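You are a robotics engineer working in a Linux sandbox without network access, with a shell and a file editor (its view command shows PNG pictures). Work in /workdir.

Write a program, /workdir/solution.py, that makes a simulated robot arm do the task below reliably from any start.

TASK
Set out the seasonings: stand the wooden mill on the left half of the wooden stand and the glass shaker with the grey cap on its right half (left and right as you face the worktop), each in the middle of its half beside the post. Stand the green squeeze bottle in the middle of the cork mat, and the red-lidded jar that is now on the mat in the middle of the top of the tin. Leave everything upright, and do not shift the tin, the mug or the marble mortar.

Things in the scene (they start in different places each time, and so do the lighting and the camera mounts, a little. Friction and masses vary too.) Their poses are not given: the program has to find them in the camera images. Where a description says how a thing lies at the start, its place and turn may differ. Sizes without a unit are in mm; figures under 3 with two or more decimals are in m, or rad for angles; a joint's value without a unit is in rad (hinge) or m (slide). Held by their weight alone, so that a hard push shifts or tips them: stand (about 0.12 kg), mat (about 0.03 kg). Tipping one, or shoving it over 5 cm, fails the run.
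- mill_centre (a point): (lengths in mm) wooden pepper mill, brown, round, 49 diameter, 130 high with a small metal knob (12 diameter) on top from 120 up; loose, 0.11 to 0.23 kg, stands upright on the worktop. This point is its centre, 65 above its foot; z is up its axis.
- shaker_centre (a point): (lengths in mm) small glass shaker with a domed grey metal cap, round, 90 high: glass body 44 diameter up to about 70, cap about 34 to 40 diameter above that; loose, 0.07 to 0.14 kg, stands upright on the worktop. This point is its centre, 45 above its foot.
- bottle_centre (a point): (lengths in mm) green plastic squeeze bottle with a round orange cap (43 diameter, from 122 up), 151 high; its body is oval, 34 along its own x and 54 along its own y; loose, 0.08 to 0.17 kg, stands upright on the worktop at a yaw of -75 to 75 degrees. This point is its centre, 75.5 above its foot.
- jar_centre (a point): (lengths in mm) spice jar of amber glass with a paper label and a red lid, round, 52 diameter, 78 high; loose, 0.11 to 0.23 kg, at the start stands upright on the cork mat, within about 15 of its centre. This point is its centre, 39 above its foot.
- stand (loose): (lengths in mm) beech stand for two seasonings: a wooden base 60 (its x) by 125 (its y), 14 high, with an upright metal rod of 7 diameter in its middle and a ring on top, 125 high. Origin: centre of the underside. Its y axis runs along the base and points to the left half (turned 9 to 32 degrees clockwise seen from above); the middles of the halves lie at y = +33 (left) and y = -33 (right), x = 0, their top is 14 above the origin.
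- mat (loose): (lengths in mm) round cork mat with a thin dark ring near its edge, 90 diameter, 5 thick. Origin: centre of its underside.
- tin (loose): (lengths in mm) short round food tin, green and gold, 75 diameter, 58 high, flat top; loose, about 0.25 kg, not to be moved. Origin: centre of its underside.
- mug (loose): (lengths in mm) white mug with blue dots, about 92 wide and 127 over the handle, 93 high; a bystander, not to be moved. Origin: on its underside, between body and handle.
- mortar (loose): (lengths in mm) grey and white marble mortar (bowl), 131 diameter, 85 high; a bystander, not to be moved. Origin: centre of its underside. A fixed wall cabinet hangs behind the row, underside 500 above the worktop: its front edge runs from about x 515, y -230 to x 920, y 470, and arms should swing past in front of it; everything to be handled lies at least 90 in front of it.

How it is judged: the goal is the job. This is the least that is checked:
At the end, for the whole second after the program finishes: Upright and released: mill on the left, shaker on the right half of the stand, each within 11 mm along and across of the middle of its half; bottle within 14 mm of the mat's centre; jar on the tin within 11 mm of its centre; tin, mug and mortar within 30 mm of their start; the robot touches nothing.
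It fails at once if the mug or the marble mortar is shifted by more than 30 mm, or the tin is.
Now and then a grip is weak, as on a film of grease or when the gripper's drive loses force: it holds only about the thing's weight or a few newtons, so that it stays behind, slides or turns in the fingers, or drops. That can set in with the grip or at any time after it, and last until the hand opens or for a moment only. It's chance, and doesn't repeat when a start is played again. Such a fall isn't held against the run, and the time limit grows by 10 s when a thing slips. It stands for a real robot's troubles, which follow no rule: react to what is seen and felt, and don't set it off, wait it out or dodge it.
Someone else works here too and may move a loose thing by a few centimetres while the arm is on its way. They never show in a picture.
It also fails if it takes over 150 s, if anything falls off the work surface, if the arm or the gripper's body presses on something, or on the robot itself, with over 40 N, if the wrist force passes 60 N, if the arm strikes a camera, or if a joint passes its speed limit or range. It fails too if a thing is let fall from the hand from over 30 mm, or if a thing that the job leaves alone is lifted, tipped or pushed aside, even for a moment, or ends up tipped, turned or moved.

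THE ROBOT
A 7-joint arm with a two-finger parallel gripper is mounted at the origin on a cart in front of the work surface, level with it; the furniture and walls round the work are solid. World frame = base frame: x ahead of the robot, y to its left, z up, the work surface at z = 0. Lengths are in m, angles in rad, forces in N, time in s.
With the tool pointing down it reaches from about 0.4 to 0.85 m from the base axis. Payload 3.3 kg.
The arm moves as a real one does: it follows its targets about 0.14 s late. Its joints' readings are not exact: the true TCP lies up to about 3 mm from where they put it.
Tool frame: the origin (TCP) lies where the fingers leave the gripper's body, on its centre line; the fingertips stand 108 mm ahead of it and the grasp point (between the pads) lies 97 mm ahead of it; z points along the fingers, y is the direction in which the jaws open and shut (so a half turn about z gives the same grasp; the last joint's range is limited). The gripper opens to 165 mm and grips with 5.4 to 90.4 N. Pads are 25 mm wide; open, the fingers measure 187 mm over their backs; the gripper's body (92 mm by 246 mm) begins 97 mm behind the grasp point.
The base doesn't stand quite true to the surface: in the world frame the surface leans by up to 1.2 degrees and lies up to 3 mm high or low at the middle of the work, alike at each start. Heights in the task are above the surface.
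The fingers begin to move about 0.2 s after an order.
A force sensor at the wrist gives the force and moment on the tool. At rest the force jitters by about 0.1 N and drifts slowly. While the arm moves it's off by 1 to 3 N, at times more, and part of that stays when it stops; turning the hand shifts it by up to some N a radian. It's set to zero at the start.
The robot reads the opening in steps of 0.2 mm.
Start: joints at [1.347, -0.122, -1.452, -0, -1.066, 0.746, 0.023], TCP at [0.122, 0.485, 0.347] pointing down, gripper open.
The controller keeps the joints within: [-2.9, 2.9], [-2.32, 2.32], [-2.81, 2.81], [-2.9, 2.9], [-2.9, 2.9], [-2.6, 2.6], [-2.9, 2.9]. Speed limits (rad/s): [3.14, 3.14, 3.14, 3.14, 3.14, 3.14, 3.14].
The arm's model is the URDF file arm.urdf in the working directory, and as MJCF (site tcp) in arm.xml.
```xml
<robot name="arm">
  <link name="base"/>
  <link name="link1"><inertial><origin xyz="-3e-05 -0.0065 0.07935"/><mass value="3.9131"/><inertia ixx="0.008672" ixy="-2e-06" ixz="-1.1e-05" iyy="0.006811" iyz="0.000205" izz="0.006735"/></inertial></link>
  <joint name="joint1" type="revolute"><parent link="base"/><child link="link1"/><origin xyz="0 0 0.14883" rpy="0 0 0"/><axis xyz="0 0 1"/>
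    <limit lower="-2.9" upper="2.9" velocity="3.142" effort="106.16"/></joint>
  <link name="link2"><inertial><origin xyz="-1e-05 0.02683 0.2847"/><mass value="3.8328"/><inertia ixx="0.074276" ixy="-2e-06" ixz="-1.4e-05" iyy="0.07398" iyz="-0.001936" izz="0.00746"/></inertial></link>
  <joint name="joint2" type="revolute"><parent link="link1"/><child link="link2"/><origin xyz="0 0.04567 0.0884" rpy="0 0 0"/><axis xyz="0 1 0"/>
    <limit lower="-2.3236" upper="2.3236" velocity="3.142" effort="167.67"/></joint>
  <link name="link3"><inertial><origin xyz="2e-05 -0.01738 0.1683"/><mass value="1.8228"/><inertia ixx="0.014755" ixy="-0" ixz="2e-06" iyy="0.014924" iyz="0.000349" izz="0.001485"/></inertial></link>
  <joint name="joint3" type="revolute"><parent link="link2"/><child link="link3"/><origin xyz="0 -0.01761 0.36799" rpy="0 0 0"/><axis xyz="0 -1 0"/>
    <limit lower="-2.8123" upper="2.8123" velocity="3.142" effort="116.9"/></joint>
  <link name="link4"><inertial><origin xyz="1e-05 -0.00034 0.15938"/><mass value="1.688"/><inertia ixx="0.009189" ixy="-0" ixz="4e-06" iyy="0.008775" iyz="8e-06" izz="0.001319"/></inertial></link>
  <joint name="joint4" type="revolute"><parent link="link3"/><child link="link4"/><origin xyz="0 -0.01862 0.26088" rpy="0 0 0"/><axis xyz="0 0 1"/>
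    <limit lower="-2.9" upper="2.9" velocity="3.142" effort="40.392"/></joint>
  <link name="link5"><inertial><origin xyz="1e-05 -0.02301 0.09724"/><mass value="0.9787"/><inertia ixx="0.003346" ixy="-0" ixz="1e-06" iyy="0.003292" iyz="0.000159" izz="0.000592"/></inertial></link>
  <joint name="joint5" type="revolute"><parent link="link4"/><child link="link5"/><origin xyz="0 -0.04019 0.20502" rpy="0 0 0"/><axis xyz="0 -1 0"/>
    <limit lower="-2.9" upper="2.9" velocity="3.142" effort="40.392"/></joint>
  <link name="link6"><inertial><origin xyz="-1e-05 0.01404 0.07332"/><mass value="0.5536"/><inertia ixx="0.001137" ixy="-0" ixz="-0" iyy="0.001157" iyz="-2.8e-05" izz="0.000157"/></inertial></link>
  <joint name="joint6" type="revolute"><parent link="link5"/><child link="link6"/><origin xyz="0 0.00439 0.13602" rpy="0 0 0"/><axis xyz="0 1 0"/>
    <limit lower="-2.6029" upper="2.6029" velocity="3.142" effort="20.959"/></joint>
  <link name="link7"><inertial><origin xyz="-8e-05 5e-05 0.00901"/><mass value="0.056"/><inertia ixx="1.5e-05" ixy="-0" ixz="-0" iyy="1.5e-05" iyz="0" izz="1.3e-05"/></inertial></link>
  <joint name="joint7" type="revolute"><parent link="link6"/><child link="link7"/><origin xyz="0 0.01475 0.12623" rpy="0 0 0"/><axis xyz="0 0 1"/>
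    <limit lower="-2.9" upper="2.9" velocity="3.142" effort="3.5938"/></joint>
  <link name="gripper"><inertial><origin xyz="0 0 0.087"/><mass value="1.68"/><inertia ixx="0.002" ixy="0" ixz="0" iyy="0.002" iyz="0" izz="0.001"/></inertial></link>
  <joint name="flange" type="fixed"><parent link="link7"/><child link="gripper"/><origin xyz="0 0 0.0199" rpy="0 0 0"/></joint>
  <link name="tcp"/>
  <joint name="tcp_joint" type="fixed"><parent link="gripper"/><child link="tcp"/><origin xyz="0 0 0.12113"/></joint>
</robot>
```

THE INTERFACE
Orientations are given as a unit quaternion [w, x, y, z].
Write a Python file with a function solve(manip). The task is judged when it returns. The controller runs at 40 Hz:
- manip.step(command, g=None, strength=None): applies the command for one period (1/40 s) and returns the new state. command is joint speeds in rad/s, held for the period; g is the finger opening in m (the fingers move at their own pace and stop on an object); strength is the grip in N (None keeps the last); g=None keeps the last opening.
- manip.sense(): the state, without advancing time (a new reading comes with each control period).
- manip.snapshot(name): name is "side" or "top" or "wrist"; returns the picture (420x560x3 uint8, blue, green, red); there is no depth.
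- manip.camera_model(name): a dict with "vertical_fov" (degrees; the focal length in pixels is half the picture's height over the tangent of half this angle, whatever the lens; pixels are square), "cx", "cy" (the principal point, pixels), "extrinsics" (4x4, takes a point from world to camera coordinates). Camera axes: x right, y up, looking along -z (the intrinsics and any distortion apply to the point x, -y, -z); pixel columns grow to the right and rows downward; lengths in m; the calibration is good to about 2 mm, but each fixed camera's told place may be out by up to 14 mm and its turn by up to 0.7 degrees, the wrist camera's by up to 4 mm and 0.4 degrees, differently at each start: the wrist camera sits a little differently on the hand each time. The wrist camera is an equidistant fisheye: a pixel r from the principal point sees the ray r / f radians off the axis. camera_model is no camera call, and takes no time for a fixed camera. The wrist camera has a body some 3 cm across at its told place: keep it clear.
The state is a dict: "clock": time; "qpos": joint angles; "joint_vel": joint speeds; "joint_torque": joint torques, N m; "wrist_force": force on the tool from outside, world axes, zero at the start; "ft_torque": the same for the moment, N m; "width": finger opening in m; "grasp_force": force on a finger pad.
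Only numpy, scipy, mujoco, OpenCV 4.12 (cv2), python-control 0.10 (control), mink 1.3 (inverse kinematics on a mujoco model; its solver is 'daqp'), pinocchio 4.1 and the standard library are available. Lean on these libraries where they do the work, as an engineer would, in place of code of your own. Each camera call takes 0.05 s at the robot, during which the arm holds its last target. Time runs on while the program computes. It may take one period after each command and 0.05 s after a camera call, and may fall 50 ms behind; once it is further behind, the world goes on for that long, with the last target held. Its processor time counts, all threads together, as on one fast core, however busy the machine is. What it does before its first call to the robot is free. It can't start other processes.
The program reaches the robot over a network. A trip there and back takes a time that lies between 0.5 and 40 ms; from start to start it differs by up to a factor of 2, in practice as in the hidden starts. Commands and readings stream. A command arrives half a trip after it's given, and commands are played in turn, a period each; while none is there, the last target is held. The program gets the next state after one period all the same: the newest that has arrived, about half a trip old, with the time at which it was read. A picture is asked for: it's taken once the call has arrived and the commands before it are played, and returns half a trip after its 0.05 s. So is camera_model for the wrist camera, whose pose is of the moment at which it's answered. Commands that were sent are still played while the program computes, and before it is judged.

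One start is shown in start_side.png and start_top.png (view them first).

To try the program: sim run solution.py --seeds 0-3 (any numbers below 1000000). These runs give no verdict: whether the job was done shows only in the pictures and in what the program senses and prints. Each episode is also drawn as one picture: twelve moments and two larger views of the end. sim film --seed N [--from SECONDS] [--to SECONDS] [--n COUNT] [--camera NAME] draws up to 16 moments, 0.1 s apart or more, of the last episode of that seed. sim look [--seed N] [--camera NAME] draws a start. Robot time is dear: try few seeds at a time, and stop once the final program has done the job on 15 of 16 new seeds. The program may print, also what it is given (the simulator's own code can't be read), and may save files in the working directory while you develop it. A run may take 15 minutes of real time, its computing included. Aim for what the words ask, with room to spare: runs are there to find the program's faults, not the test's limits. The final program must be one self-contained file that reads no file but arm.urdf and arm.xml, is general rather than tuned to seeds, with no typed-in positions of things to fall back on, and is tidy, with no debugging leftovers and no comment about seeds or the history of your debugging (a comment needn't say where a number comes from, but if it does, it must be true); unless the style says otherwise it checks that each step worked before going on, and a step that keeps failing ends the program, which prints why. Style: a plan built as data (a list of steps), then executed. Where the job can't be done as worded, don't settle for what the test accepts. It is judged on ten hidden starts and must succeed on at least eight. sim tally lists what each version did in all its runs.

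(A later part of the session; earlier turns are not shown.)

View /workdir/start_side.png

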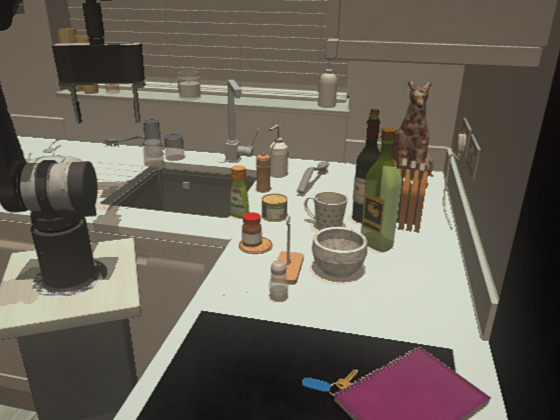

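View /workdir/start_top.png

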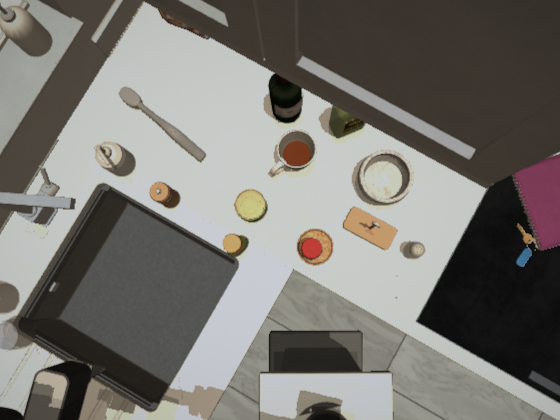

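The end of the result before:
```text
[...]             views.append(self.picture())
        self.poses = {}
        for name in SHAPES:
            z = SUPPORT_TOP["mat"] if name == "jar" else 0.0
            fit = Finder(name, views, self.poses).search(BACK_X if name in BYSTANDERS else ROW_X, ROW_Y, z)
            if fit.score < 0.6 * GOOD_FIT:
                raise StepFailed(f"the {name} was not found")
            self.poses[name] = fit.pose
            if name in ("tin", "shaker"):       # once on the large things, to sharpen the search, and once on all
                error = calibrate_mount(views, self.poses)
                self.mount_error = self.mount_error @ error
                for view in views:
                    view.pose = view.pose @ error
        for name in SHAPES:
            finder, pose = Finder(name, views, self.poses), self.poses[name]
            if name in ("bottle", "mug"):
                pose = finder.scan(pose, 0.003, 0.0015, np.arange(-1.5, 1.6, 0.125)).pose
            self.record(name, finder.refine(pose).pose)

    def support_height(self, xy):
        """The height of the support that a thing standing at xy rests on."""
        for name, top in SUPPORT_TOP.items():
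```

```bash
cd /workdir && ls; ls pics | tail -20; wc -l solution.py; cat solution.py
```

View /workdir/pics/film_30_18.png

```text
arm.urdf
arm.xml
data
dev
looks
pics
solution.py
start_side.png
start_top.png
film_30_18.png
film_30_19.png
film_31_20.png
film_5_0.png
film_5_1.png
film_5_2.png
film_7_0.png
film_7_1.png
look_1.png
look_2.png
look_3.png
look_4.png
m.png
part_0_4.png
part_1_18.png
part_2_18.png
part_3_20.png
s50.png
s505.png
s780.png
1113 solution.py
"""Set out the seasonings.

The wrist camera surveys the worktop, a plan (a list of steps) is built from what it found, and the
plan is executed. Things are carried as low as their surroundings allow, so that one that slips
lands on its foot between the fingers.

Poses are given in the work frame: x into the worktop, y to the left along it, z up from its surface.
A hand pose is (x, y, z, heading) of the grasp point; the heading is the side the camera is on.
"""
import itertools
from collections import deque
from collections.abc import Callable
from dataclasses import dataclass
from functools import cache

import cv2
import mink
import mujoco
import numpy as np
from scipy.ndimage import gaussian_filter1d, uniform_filter1d
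from scipy.optimize import least_squares
from scipy.sparse import csr_matrix
from scipy.sparse.csgraph import dijkstra
from scipy.spatial.transform import Rotation

cv2.setNumThreads(1)


class StepFailed(Exception):
    """A step did not work; it may be tried again."""


# ------------------------------------------------------------------ geometry

def transform(position=(0, 0, 0), yaw=0.0, pitch=0.0):
    cy, sy, cp, sp = np.cos(yaw), np.sin(yaw), np.cos(pitch), np.sin(pitch)
    pose = np.eye(4)
    pose[:3, :3] = [[cy * cp, -sy, cy * sp], [sy * cp, cy, sy * sp], [-sp, 0, cp]]
    pose[:3, 3] = position
    return pose


def displacement(six):
    pose = transform(six[:3])
    pose[:3, :3] = Rotation.from_rotvec(six[3:]).as_matrix()
    return pose


def apply(pose, points):
    return np.asarray(points) @ pose[:3, :3].T + pose[:3, 3]


def yaw_of(pose):
    return np.arctan2(pose[1, 0], pose[0, 0])


def direction(angle):
    return np.array([np.cos(angle), np.sin(angle)])


def wrap(angle, period=2 * np.pi):
    return (angle + period / 2) % period - period / 2


def ramp(value, low, high):
    return np.clip((value - low) / (high - low), 0, 1)


def box(x0, x1, y0, y1):
    return np.array([(x0, y0), (x1, y0), (x1, y1), (x0, y1)])


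def disc(x, y, radius):
    return (x, y) + radius * direction(np.arange(16) * np.pi / 8).T


# ------------------------------------------------------------------ the kitchen, the things and the hand

# The worktop runs along the wall cabinet's edge; its slight lean was measured with the wrist camera.
WORKTOP_YAW = np.arctan2(0.470 + 0.230, 0.920 - 0.515) - np.pi / 2
WORK_IN_WORLD = displacement([0, 0, -0.0007, 0.0055, 0.002, 0]) @ transform(yaw=WORKTOP_YAW)
WORLD_IN_WORK = np.linalg.inv(WORK_IN_WORLD)

# Fixed furniture, measured in the camera pictures: the worktop's outline, and (outline, height) to keep clear of.
WORKTOP = np.array([(0.305, -0.25), (0.305, 0.265), (0.1, 0.265), (0.1, 0.385), (0.26, 0.385), (0.26, 0.86),
                    (0.8, 0.86), (0.8, -0.25)])
FURNITURE = [
    (np.array([(0.42, 0.59), (0.455, 0.59), (0.505, 0.86), (0.46, 0.86)]), 0.035),   # washing-up brush
    (disc(0.33, 0.76, 0.042), 0.185),                                                # soap dispenser
    (box(0.1, 0.23, 0.685, 0.86), 0.315),                                            # tap
    (box(0.61, 0.8, 0.43, 0.53), 0.315),                                             # wine bottle
    (box(0.64, 0.8, 0.26, 0.43), 0.315),                                             # oil bottle
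]
CABINET_X = 0.57


class Part:
    """A convex piece of a thing: a stack of sections (z, radius) or (z, half x, half y, corner radius), in mm.

    The outline of a part with a colour is looked for in pictures; the others only hide and obstruct.
    """

    def __init__(self, colour, sections, weight=1.0, x=0.0):
        self.colour, self.weight = colour, weight
        ray = direction((np.arange(32) + 0.5) * np.pi / 16).T
        rings = []
        for z, *size in sections:
            a, b, c = size if len(size) == 3 else size * 3
            xy = np.sign(ray) * (a - c, b - c) + c * ray + (x, 0)
            rings.append(np.c_[xy, np.full(len(xy), z)])
        self.points = np.vstack(rings) / 1000


SHAPES = {
    "jar": [Part(None, [(0, 26), (50, 26), (62, 22)]),
            Part("red", [(63, 23), (77, 23)])],
    "stand": [Part("wood", [(0, 30, 62.5, 9), (14, 30, 62.5, 9)]),
              Part(None, [(14, 3.5), (114, 3.5)]),
              Part(None, [(114, 3, 4, 3), (125, 3, 11, 3), (137, 3, 4, 3)])],
    "mat": [Part("wood", [(0, 45), (5, 45)])],
    "tin": [Part(None, [(0, 37.5), (53, 37.5)]),
            Part("gold", [(54, 38), (58, 37.5)])],
    "mill": [Part("wood", [(0, 24), (10, 24), (55, 20.5)], 0.6),
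             Part("wood", [(55, 20.5), (85, 24), (108, 24), (120, 21)]),
             Part("grey", [(121, 6), (126, 6), (130, 4)], 0.5)],
    "bottle": [Part("green", [(0, 15, 25, 13), (20, 17, 27, 15), (60, 17, 26, 15), (95, 16, 22, 14),
                              (122, 15, 17, 14)], 0.7),
               Part("orange", [(122, 21.5), (138, 21.5), (151, 20.5)])],
    "mortar": [Part("plain", [(0, 42), (30, 60), (55, 65.5), (81, 62)]),
               Part("plain", [(77, 54), (78, 54)])],
    "mug": [Part("plain", [(87, 44), (90, 44)]),
            Part("plain", [(25, 12, 6, 4), (54, 22, 6, 4), (77, 16, 6, 4)], 0.5, x=59),
            Part(None, [(0, 36), (30, 42)])],
    "shaker": [Part("plain", [(0, 21), (10, 22), (35, 21.5), (67, 17.5)], 0.4),
               Part("plain", [(67, 18), (77, 17.5), (83, 14), (88, 9), (90, 3)])],
}
# The middle hole in the shaker's cap, and 36 places on the circle of the six others.
SHAKER_HOLES = np.c_[np.vstack([(0, 0), 0.006 * direction(np.arange(36) * np.pi / 18).T]), np.full(37, 0.089)]
BYSTANDERS = ("mug", "mortar")
SUPPORT_TOP = {"stand": 0.014, "mat": 0.005, "tin": 0.058}
# Yaws to try when a thing that isn't round is first looked for.
YAWS = {"stand": np.arange(-0.6, 0.61, 0.2), "bottle": np.arange(3) * np.pi / 3, "mug": [np.pi]}


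@dataclass(frozen=True)
class Load:
    """A thing to be carried."""
    width: float
    widths: tuple       # least and greatest opening of a proper grip
    radius: float
    grip: float         # height of the grasp point above its foot


LOADS = {"mill": Load(0.049, (0.0465, 0.052), 0.0245, 0.062), "shaker": Load(0.042, (0.034, 0.046), 0.022, 0.040),
         "bottle": Load(0.043, (0.0395, 0.056), 0.028, 0.098), "jar": Load(0.052, (0.046, 0.055), 0.026, 0.036)}

BODY_ABOVE, TIP_BELOW = 0.097, 0.011        # from the grasp point
TCP_IN_HAND = transform((0, 0, BODY_ABOVE), pitch=np.pi)
BODY = box(-0.046, 0.046, -0.123, 0.123)
WRIST_ABOVE, WRIST_AHEAD, WRIST_ASIDE = 0.364, 0.035, 0.095     # how the wrist's housing sticks out
FINGER_HALF_WIDTH, FINGER_THICKNESS = 0.0125, 0.011
GRIP_FORCE = 20.0
TRAVEL_Z = 0.235            # here the fingers clear every loose thing, and the body clears the tap
HOVER = 0.010               # gap under a carried thing
STEP_UP = 0.006             # added gap over other things, in case it has slid down in the fingers
CARRY_SPEED = 0.1
CLOSE_LOOK = 0.075          # the hand stops this far behind a thing, where the bracket does not hide it


def wrist_x_limit(y):
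    """How far into the worktop the upright hand may go before its wrist comes within 15 mm of the wall cabinet."""
    bearing = np.arctan2(y, 0.47)
    return CABINET_X - 0.015 - WRIST_AHEAD * np.cos(bearing) - WRIST_ASIDE * np.sin(bearing)


def hand_pose(xy, z, heading):
    return np.array([*xy, z, heading])


def hand_frame(hand):
    """The hand is upright, except that it leans back as far as is needed to keep the wrist off the cabinet."""
    x, y, z, heading = hand
    lean = max(x - wrist_x_limit(y), 0) / WRIST_ABOVE * ramp(z, 0.04, 0.09)
    return transform((x, y, z), pitch=-lean) @ transform(yaw=heading)


def finger_outlines(opening):
    inner, outer = opening / 2, opening / 2 + FINGER_THICKNESS
    return [box(-FINGER_HALF_WIDTH, FINGER_HALF_WIDTH, side * inner, side * outer) for side in (1, -1)]


# ------------------------------------------------------------------ seeing

# What the gripper's body and its bracket hide in the wrist picture.
HAND_IN_PICTURE = np.array([(0, 265), (262, 265), (262, 162), (414, 162), (414, 262), (560, 258), (560, 420),
                            (0, 420)], np.int32)
CHROMA_EDGE = np.array([2.0, 18.0, 18.0], np.float32)
LIGHT_EDGE = np.array([22.0, 14.0, 14.0], np.float32)
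GOOD_FIT = 0.4


def sample(image, pixels):
    return cv2.remap(image, np.ascontiguousarray(pixels, np.float32), None, cv2.INTER_LINEAR)


def covered(polygons, margin):
    mask = np.zeros((420, 560), np.uint8)
    for polygon in polygons:
        corners = np.round(polygon).astype(np.int32)
        cv2.fillPoly(mask, [corners], 255)
        cv2.polylines(mask, [corners], True, 255, margin)
    return mask


class Camera:
    """The fisheye wrist camera at one pose."""

    def __init__(self, model, pose, hand, opening):
        self.pose = pose
        self.centre = np.array([model["cx"], model["cy"]])
        self.focal = 210 / np.tan(np.radians(model["vertical_fov"]) / 2)
        fingers = [np.array([(x, y, z) for x, y in outline for z in (-TIP_BELOW, BODY_ABOVE)])
                   for outline in finger_outlines(opening)]
        hidden = [self.project(self.outline(apply(hand, finger))) for finger in fingers]
        self.clear = np.zeros((420, 560), np.uint8)
        self.clear[3:-3, 3:-3] = 255
        self.clear &= ~(covered(hidden, 14) | covered([HAND_IN_PICTURE], 1))

    def rays(self, points):
        return (points - self.pose[:3, 3]) @ self.pose[:3, :3] * (1, -1, -1)

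    def project(self, points):
        ray = self.rays(points)
        off_axis = np.hypot(ray[..., 0], ray[..., 1]) + 1e-9
        scale = self.focal * np.arctan2(off_axis, ray[..., 2]) / off_axis
        return self.centre + ray[..., :2] * scale[..., None]

    def outline(self, points, count=48):
        """Evenly spaced points in space on the silhouette of a convex body."""
        ray = self.rays(points)
        flat = (ray[:, :2] / np.maximum(ray[:, 2:], 0.01)).astype(np.float32)
        hull = cv2.convexHull(flat, returnPoints=False)[:, 0]
        hull = np.r_[hull, hull[0]]
        along = np.r_[0, np.cumsum(np.linalg.norm(np.diff(flat[hull], axis=0), axis=1))]
        at = np.arange(count) * along[-1] / count
        return np.stack([np.interp(at, along, axis) for axis in points[hull].T], 1)

    def silhouettes(self, poses):
        """(distance, part, outline in space, outline in pixels) of each part of the given things."""
        result = []
        for name, pose in poses.items():
            for part in SHAPES[name]:
                points = apply(pose, part.points)
                outline = self.outline(points)
                result.append((np.linalg.norm(points.mean(0) - self.pose[:3, 3]), part, outline, self.project(outline)))
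        return result

    def share_in_sight(self, name, poses):
        hiders = [pixels for *_, pixels in self.silhouettes(without(poses, name))]
        own = [pixels for _, part, _, pixels in self.silhouettes({name: poses[name]}) if part.colour]
        return np.mean(sample(self.clear & ~covered(hiders, 5), np.array(own)) == 255)


class View(Camera):
    """A picture reduced to colour classes and edges. Log colour ratios keep shadows mostly out of both."""

    def __init__(self, picture, *camera):
        super().__init__(*camera)
        image = cv2.GaussianBlur(picture.astype(np.float32), (0, 0), 0.7)
        few = image[:270:4, ::4].reshape(-1, 3)
        white = np.median(few[few.sum(1) >= np.percentile(few.sum(1), 85)], axis=0)
        blue, green, red = cv2.split(cv2.log(image / white + np.float32(0.06)))
        light, u, v = (blue + green + red) / 3, red - green, green - blue
        warm, is_red = ramp(v, 0.10, 0.19), ramp(u - v, 0.2, 0.4)
        plain = (1 - ramp(np.abs(u) + np.abs(v), 0.3, 0.48)) * ramp(light, -1.7, -1.3)
        self.colours = {
            "red": is_red,
            "wood": warm * ramp(u - 0.3 * v, 0.0, 0.06) * (1 - is_red),
            "orange": warm * ramp(u, 0.03, 0.1) * (1 - is_red),
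            "gold": warm * (1 - ramp(u - 0.45 * v, 0.0, 0.08)) * ramp(u, -0.15, -0.06),
            "green": ramp(v - 3 * u, 0.05, 0.25),
            "grey": 1 - ramp(u + v, 0.25, 0.45),
            "plain": plain,
        }
        dents = cv2.morphologyEx(light, cv2.MORPH_BLACKHAT, cv2.getStructuringElement(cv2.MORPH_ELLIPSE, (5, 5)))
        self.dots = cv2.GaussianBlur(dents / (dents + 0.04), (0, 0), 0.6)
        sharp = cv2.merge([light, u, v])
        soft = 1.8 * cv2.GaussianBlur(sharp, (0, 0), 2.0)
        self.slopes = [[cv2.Sobel(features, cv2.CV_32F, *order, scale=1 / 8) for order in ((1, 0), (0, 1))]
                       for features in (sharp, soft)]

    def evidence(self, name, pose, shifts, hiders, coarse):
        """How well a thing's outline fits at each shift: (summed fit, share of the outline in sight)."""
        own = self.silhouettes({name: pose})
        fit, seen = np.zeros(len(shifts)), np.zeros(len(shifts))
        total = sum(part.weight for part in SHAPES[name] if part.colour)
        for distance, part, outline, pixels in own:
            if part.colour is None:
                continue
            in_front = [p for d, other, _, p in own
                        if other is not part and (d < distance or other.colour == part.colour == "wood")]
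            bare = sample(covered(in_front, 1), pixels[None])[0] == 0
            if not bare.any():
                continue
            tangent = (np.roll(pixels, -1, 0) - np.roll(pixels, 1, 0))[bare].astype(np.float32)
            tangent /= np.linalg.norm(tangent, axis=1, keepdims=True) + 1e-9
            inward = pixels.mean(0) - pixels[bare]
            depth = np.linalg.norm(inward, axis=1, keepdims=True)
            plain = part.colour == "plain"
            # A colour edge against the bright worktop shows about a pixel inside the true outline.
            at = self.project(outline[bare] + shifts[:, None]) + (0 if plain else 0.9) * inward / depth
            visible = sample(self.clear & ~covered([p for d, _, _, p in hiders if d < distance], 5), at) == 255
            if not visible.any():
                continue
            dx, dy = (sample(slope, at) * (LIGHT_EDGE if plain else CHROMA_EDGE) for slope in self.slopes[coarse])
            across = np.linalg.norm(dx * tangent[:, 1:] - dy * tangent[:, :1], axis=2)
            along = np.linalg.norm(dx * tangent[:, :1] + dy * tangent[:, 1:], axis=2)
            edge = np.maximum(across - 1.2 * along, 0)
            colour = sample(self.colours[part.colour], at + inward * np.minimum(0.5, 2.5 / depth))
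            share = part.weight / total / len(pixels)
            fit += share * (visible * edge / (edge + 0.6) * (0.1 + 0.9 * colour)).sum(1)
< truncated lines 352-838 >
...e).pose)

    def support_height(self, xy):
        """The height of the support that a thing standing at xy rests on."""
        for name, top in SUPPORT_TOP.items():
            outline = cv2.convexHull(apply(self.poses[name], SHAPES[name][0].points)[:, :2].astype(np.float32))
            if cv2.pointPolygonTest(outline, (float(xy[0]), float(xy[1])), False) > 0:
                return top
        return 0.0

    def record(self, name, pose):
        yaw = wrap(yaw_of(pose), np.pi) if name == "stand" else yaw_of(pose)
        self.poses[name] = transform((*pose[:2, 3], self.support_height(pose[:2, 3]) if name in LOADS else 0.0), yaw)

    def find_near(self, finder, known):
        """The best fit around a thing's known place, on any level that it could be standing on there."""
        if finder.name not in LOADS:
            return finder.refine(known, 0.064)
        levels = {self.support_height(xy) for xy in [known[:2, 3], *disc(*known[:2, 3], 0.05)]}
        fits = [finder.refine(transform((*known[:2, 3], z), yaw_of(known)), 0.072) for z in levels]
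        return max(fits, key=lambda f: f.score - 0.3 * (self.support_height(f.pose[:2, 3]) != f.pose[2, 3]))

    def look(self, *wanted):
        """Measure the wanted things anew, and follow any other that has moved. Returns those not found."""
        view, missing = self.picture(), []
        if self.held:
            self.poses[self.held] = self.arm.frame() @ self.in_hand
        for name in sorted(without(self.poses, self.held), key=lambda n: n not in wanted):
            finder, known = Finder(name, [view], self.poses), self.poses[name]
            fit = finder.refine(known) if name in wanted else finder.scan(known, 0.0045, 0.0015)
            if name not in wanted and (fit.seen < 0.4 or fit.score > 0.7 * GOOD_FIT):
                continue
            if fit.score < 1.2 * GOOD_FIT:
                elsewhere = self.find_near(finder, known)
                if elsewhere.score > max(fit.score + 0.1, GOOD_FIT):
                    fit = elsewhere
            moved = np.linalg.norm(fit.pose[:2, 3] - known[:2, 3])
            if fit.score < 0.75 * GOOD_FIT:
                if name in wanted:
                    missing.append(name)
            elif moved > 0.01:
                self.say(f"the {name} is {1000 * moved:.0f} mm from where it was expected")
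                self.record(name, fit.pose)
            elif name in wanted:
                self.record(name, fit.pose)
        return missing

    def rise(self):
        if self.arm.hand[2] < TRAVEL_Z - 0.001:
            self.arm.move([hand_pose(self.arm.hand[:2], TRAVEL_Z, self.arm.hand[3])])

    def look_down_on(self, xy, heading, *wanted):
        """Look at a place from above and a little aside; try from another side before giving up."""
        for turn in (heading, 0.0 if abs(heading) > 0.6 else 1.2):
            room = HeightMap(self.poses)
            over = min((xy - 0.09 * direction(turn) + aside * direction(turn + np.pi / 2) for aside in (-0.045, 0.045)),
                       key=lambda p: (room.lowest_hand(p, turn, 0.13) > TRAVEL_Z, round(abs(p[0] - 0.36), 2)))
            over[0] = min(over[0], wrist_x_limit(over[1]))
            self.rise()
            self.arm.move([hand_pose(over, TRAVEL_Z, turn)])
            missing = self.look(*wanted)
            if not missing:
                return
        raise StepFailed(f"the {missing[0]} is not standing where it was")

    # -- handling

    def approach(self, place):
        """Bring the open fingers round a thing, looking on the way down. Returns False if something has moved."""
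        name, arm = place.thing, self.arm
        self.rise()
        self.grip = choose_grip(place, self.poses, arm.hand[3])
        heading, foot, width = self.grip.take_heading, self.poses[name][:3, 3], LOADS[name].width
        z = foot[2] + self.grip.height

        def room(slack=0.0):
            return HeightMap(without(self.poses, name), slack)

        spare = room().spare_opening(foot[:2], z, heading, width)
        if not spare:
            raise StepFailed(f"there is no room for the fingers round the {name}")
        arm.opening = width + spare
        behind = foot[:2] - CLOSE_LOOK * direction(heading)
        arm.move([hand_pose(behind, TRAVEL_Z, heading)])
        for slack in (SLACK, 0.0):
            low = np.clip(room(slack).lowest_approach(foot[:2], heading, arm.opening), z, TRAVEL_Z)
            if slack or low < arm.hand[2] - 0.03:
                arm.move([hand_pose(behind, low, heading)], speed=0.2)
                if self.look(name):
                    raise StepFailed(f"the {name} is not in front of the fingers")
                if (np.linalg.norm(self.poses[name][:3, 3] - foot) > 0.006
                        or room().spare_opening(foot[:2], z, heading, width) < spare):
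                    return False
        xy = self.poses[name][:2, 3]
        arm.move([hand_pose(xy, arm.hand[2], heading)], speed=0.15)
        if arm.hand[2] > z + 0.0005:
            arm.move([hand_pose(xy, z, heading)], speed=0.1)
        return True

    def take(self, place):
        """Grip a thing and lift it just clear."""
        name, load, arm = place.thing, LOADS[place.thing], self.arm
        self.look_down_on(self.poses[name][:2, 3], choose_grip(place, self.poses, arm.hand[3]).take_heading, name)
        if not any(self.approach(place) for _ in range(3)):
            raise StepFailed(f"the {name} or its neighbours do not stay in one place")
        xy, (z, heading) = arm.hand[:2], arm.hand[2:4]
        arm.wait(0.35)
        self.empty_force = arm.lift_force()
        arm.set_jaws(0.0)
        self.held, self.held_width = name, arm.state["width"]
        self.in_hand = transform((0, 0, -self.grip.height), yaw_of(self.poses[name]) - heading)
        self.held_force = arm.weakest_grip = arm.state["grasp_force"]
        if not load.widths[0] < self.held_width < load.widths[1]:
            raise StepFailed(f"the fingers closed to {1000 * self.held_width:.0f} mm on the {name}")
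        # Jaws that stop just inside the thing's width cannot squirt it out should it slip.
        arm.opening = self.held_width - 0.005
        arm.follow([hand_pose(xy, z + HOVER, heading)], speed=0.06)
        arm.wait(0.45)
        self.weight = self.empty_force - arm.lift_force()
        if self.weight < 0.35 or self.grip_weak():
            raise StepFailed(f"the grip on the {name} does not hold")
        arm.lifts.extend([arm.lift_force()] * arm.lifts.maxlen)

    def grip_weak(self):
        return (abs(self.arm.state["width"] - self.held_width) > 0.002
                or self.arm.weakest_grip < max(0.96 * self.held_force, 0.85 * GRIP_FORCE))

    def check_grip(self, usual_lift):
        if self.grip_weak() or self.arm.lift_force() - usual_lift > max(0.65, 0.35 * self.weight):
            raise StepFailed(f"the {self.held} slipped")

    def routes(self, heading):
        return Routes(self.poses, self.held, self.grip.height, (self.arm.hand[3], heading))

    def carry(self, routes, path):
        """Follow a path with the held thing. If it seems to touch down, undo the drag and weigh it."""
        arm, bump = self.arm, self.arm.bump()

        def alarm():
            if routes.below[tuple(cell_of(arm.trail[-LAG][:2]))] > 0.02:    # over something tall it is safer to go on
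                return bump() or arm.state["grasp_force"] < 0.1
            return bump() or self.grip_weak() or arm.lift_force(4) - arm.usual_lift() > max(1.0, 0.55 * self.weight)

        for _ in range(2):
            if arm.follow(path, CARRY_SPEED, alarm):
                return
            usual, back = arm.usual_lift(), arm.trail[-LAG - 5]
            arm.follow([hand_pose(back[:2], max(back[2], arm.hand[2]), back[3])], speed=0.15)
            if max(arm.lifts) - usual > 3.0:
                break
            arm.wait(0.4)
            self.check_grip(usual)
            self.say(f"stopped to weigh the {self.held}")
            path = path[np.linalg.norm(path[:, :3] - arm.hand[:3], axis=1).argmin():]
        raise StepFailed(f"the {self.held} slid down or touched something")

    def lookout(self, place, routes):
        """A point on the way, late but cheap to reach, from which the support is in sight."""
        goal, heading = place.spot(self.poses, POST_DETOUR)[:2], self.grip.leave_heading
        cost = routes.spread(self.arm.hand[:2])[0] + 1.5 * routes.spread(goal)[0]
        cost += 10 * np.maximum(routes.floor - self.grip.height - 0.02, 0)
        centre = self.poses[place.support][:2, 3]
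        points = [self.arm.hand[:2]] + [xy for radius in (0.08, 0.1, 0.12, 0.15) for xy in disc(*centre, radius)]
        points.sort(key=lambda xy: cost[tuple(cell_of(xy))])
        for xy in points:
            hand = hand_frame(hand_pose(xy, routes.floor[tuple(cell_of(xy))], heading))
            camera = Camera(self.model, hand @ self.told_mount, hand, self.held_width)
            poses = {**self.poses, self.held: hand @ self.in_hand}
            if camera.share_in_sight(place.support, poses) > 0.5:
                return xy
        raise StepFailed(f"the {place.support} cannot be seen with the {self.held} in hand")

    def bring(self, place):
        """Carry the held thing to just above its support, measuring the support again on the way."""
        arm, heading = self.arm, self.grip.leave_heading
        routes = self.routes(heading)
        self.carry(routes, routes.path(arm.hand, self.lookout(place, routes), heading))
        yaw, usual = yaw_of(self.poses[place.support]), arm.usual_lift()
        if self.look(place.support):
            raise StepFailed(f"the {place.support} is not where it was")
        arm.wait(0.2)
        self.check_grip(usual)
        if place.support == "stand":
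            heading += yaw_of(self.poses["stand"]) - yaw
        near = place.spot(self.poses, POST_DETOUR)
        routes = self.routes(heading)
        self.carry(routes, routes.path(arm.hand, near[:2], heading))
        z = near[2] + self.grip.height + HOVER + STEP_UP
        if arm.hand[2] > z + 0.002:
            arm.move([hand_pose(near[:2], z, heading)], speed=0.06)

    def slide_to(self, xy):
        """Move the held thing a little way, at the height it is."""
        if np.linalg.norm(xy - self.arm.hand[:2]) > 0.0005:
            self.arm.move([hand_pose(xy, *self.arm.hand[2:])], speed=0.04)

    def leave_post(self):
        """Move a thing that was taken from the stand away from the post."""
        xy = self.arm.hand[:2]
        if self.support_height(xy) == SUPPORT_TOP["stand"]:
            outward = xy - self.poses["stand"][:2, 3]
            self.slide_to(xy + POST_DETOUR * outward / np.linalg.norm(outward))

    def lower(self):
        """Lower the held thing until it rests on what is under it."""
        arm = self.arm
        z = self.support_height(arm.hand[:2]) + self.grip.height
        arm.wait(0.15)

        def landed():
            return arm.lift_force(1) > self.empty_force + 2.0

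        for height, speed in ((z + 0.02, 0.08), (z - 0.004, 0.02)):
            if arm.hand[2] > height and not arm.follow([hand_pose(arm.hand[:2], height, arm.hand[3])], speed, landed):
                arm.follow([arm.trail[-LAG - 1]], speed=0.04)
                return

    def release(self):
        """Open as far as the neighbours allow, and rise clear."""
        arm, name = self.arm, self.held
        self.record(name, arm.frame() @ self.in_hand)
        self.held = None
        room = HeightMap(without(self.poses, name))
        spare = room.spare_opening(arm.hand[:2], arm.hand[2], arm.hand[3], LOADS[name].width)
        arm.set_jaws(max(LOADS[name].width, arm.state["width"]) + np.clip(spare, 0.01, 0.04))
        self.rise()

    def free_hand(self):
        """After a failure: stand whatever is still held on the nearest level place, and let go."""
        arm = self.arm
        if self.held and arm.state["grasp_force"] > 0.1:
            routes = self.routes(arm.hand[3])
            lifted = arm.hand[2] > self.support_height(arm.hand[:2]) + self.grip.height + HOVER / 2
            if lifted and not routes.can_stand[tuple(cell_of(arm.hand[:2]))]:
                roomy = cv2.erode(routes.can_stand.astype(np.uint8), np.ones((5, 5), np.uint8))
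                cost = np.where(roomy, routes.spread(arm.hand[:2])[0], np.inf)
                xy = np.array(np.unravel_index(cost.argmin(), MAP_SHAPE)) * CELL + MAP_ORIGIN
                arm.follow(routes.path(arm.hand, xy, arm.hand[3]), CARRY_SPEED, arm.bump())
            self.lower()
        if self.held:
            self.release()
        self.rise()

    # -- the plan's steps

    def inspect(self, place):
        """Look at a thing on its support; returns how far it is from its spot."""
        heading = self.arm.hand[3] if wrist_can_turn(place.spot(self.poses), self.arm.hand[3]) else 0.0
        self.look_down_on(self.poses[place.thing][:2, 3], heading, place.thing, place.support)
        return place.offset(self.poses)

    def ensure(self, place):
        """Bring a thing to its spot unless it is seen to be there."""
        if place.offset(self.poses) < STILL_WITHIN and self.inspect(place) < STILL_WITHIN:
            return
        self.take(place)
        if place.offset(self.poses) > NUDGE:
            self.leave_post()
            self.bring(place)
        self.slide_to(place.spot(self.poses)[:2])
        self.lower()
        self.release()
        offset = self.inspect(place)
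        if offset > PLACED_WITHIN:
            raise StepFailed(f"the {place.thing} stands {1000 * offset:.0f} mm from its spot")
        self.say(f"the {place.thing} stands {1000 * offset:.1f} mm from its spot")


@dataclass
class Step:
    """One entry of the plan: a skill of the robot's, which checks its own result, and its arguments."""
    title: str
    skill: Callable
    arguments: tuple = ()
    tries: int = 4


def build_plan(poses):
    order = best_order(poses)
    return ([Step(str(place), Robot.ensure, (place,)) for place in order]
            + [Step(f"check the {place.thing}", Robot.ensure, (place,)) for place in reversed(order[:-1])])


def execute(robot, plan):
    """Run the steps in turn; returns False if one keeps failing."""
    for step in plan:
        robot.say(step.title)
        for _ in range(step.tries):
            try:
                robot.free_hand()
                step.skill(robot, *step.arguments)
                break
            except StepFailed as failure:
                reason = failure
                robot.say(f"failed: {reason}")
        else:
            robot.say(f"giving up: could not {step.title}, because {reason}")
            return False
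    return True


def solve(manip):
    robot = Robot(manip)
    if execute(robot, [Step("survey the worktop", Robot.survey, tries=2)]) and execute(robot, build_plan(robot.poses)):
        robot.say("done")
    execute(robot, [Step("leave the hand clear", Robot.free_hand, tries=2)])
```

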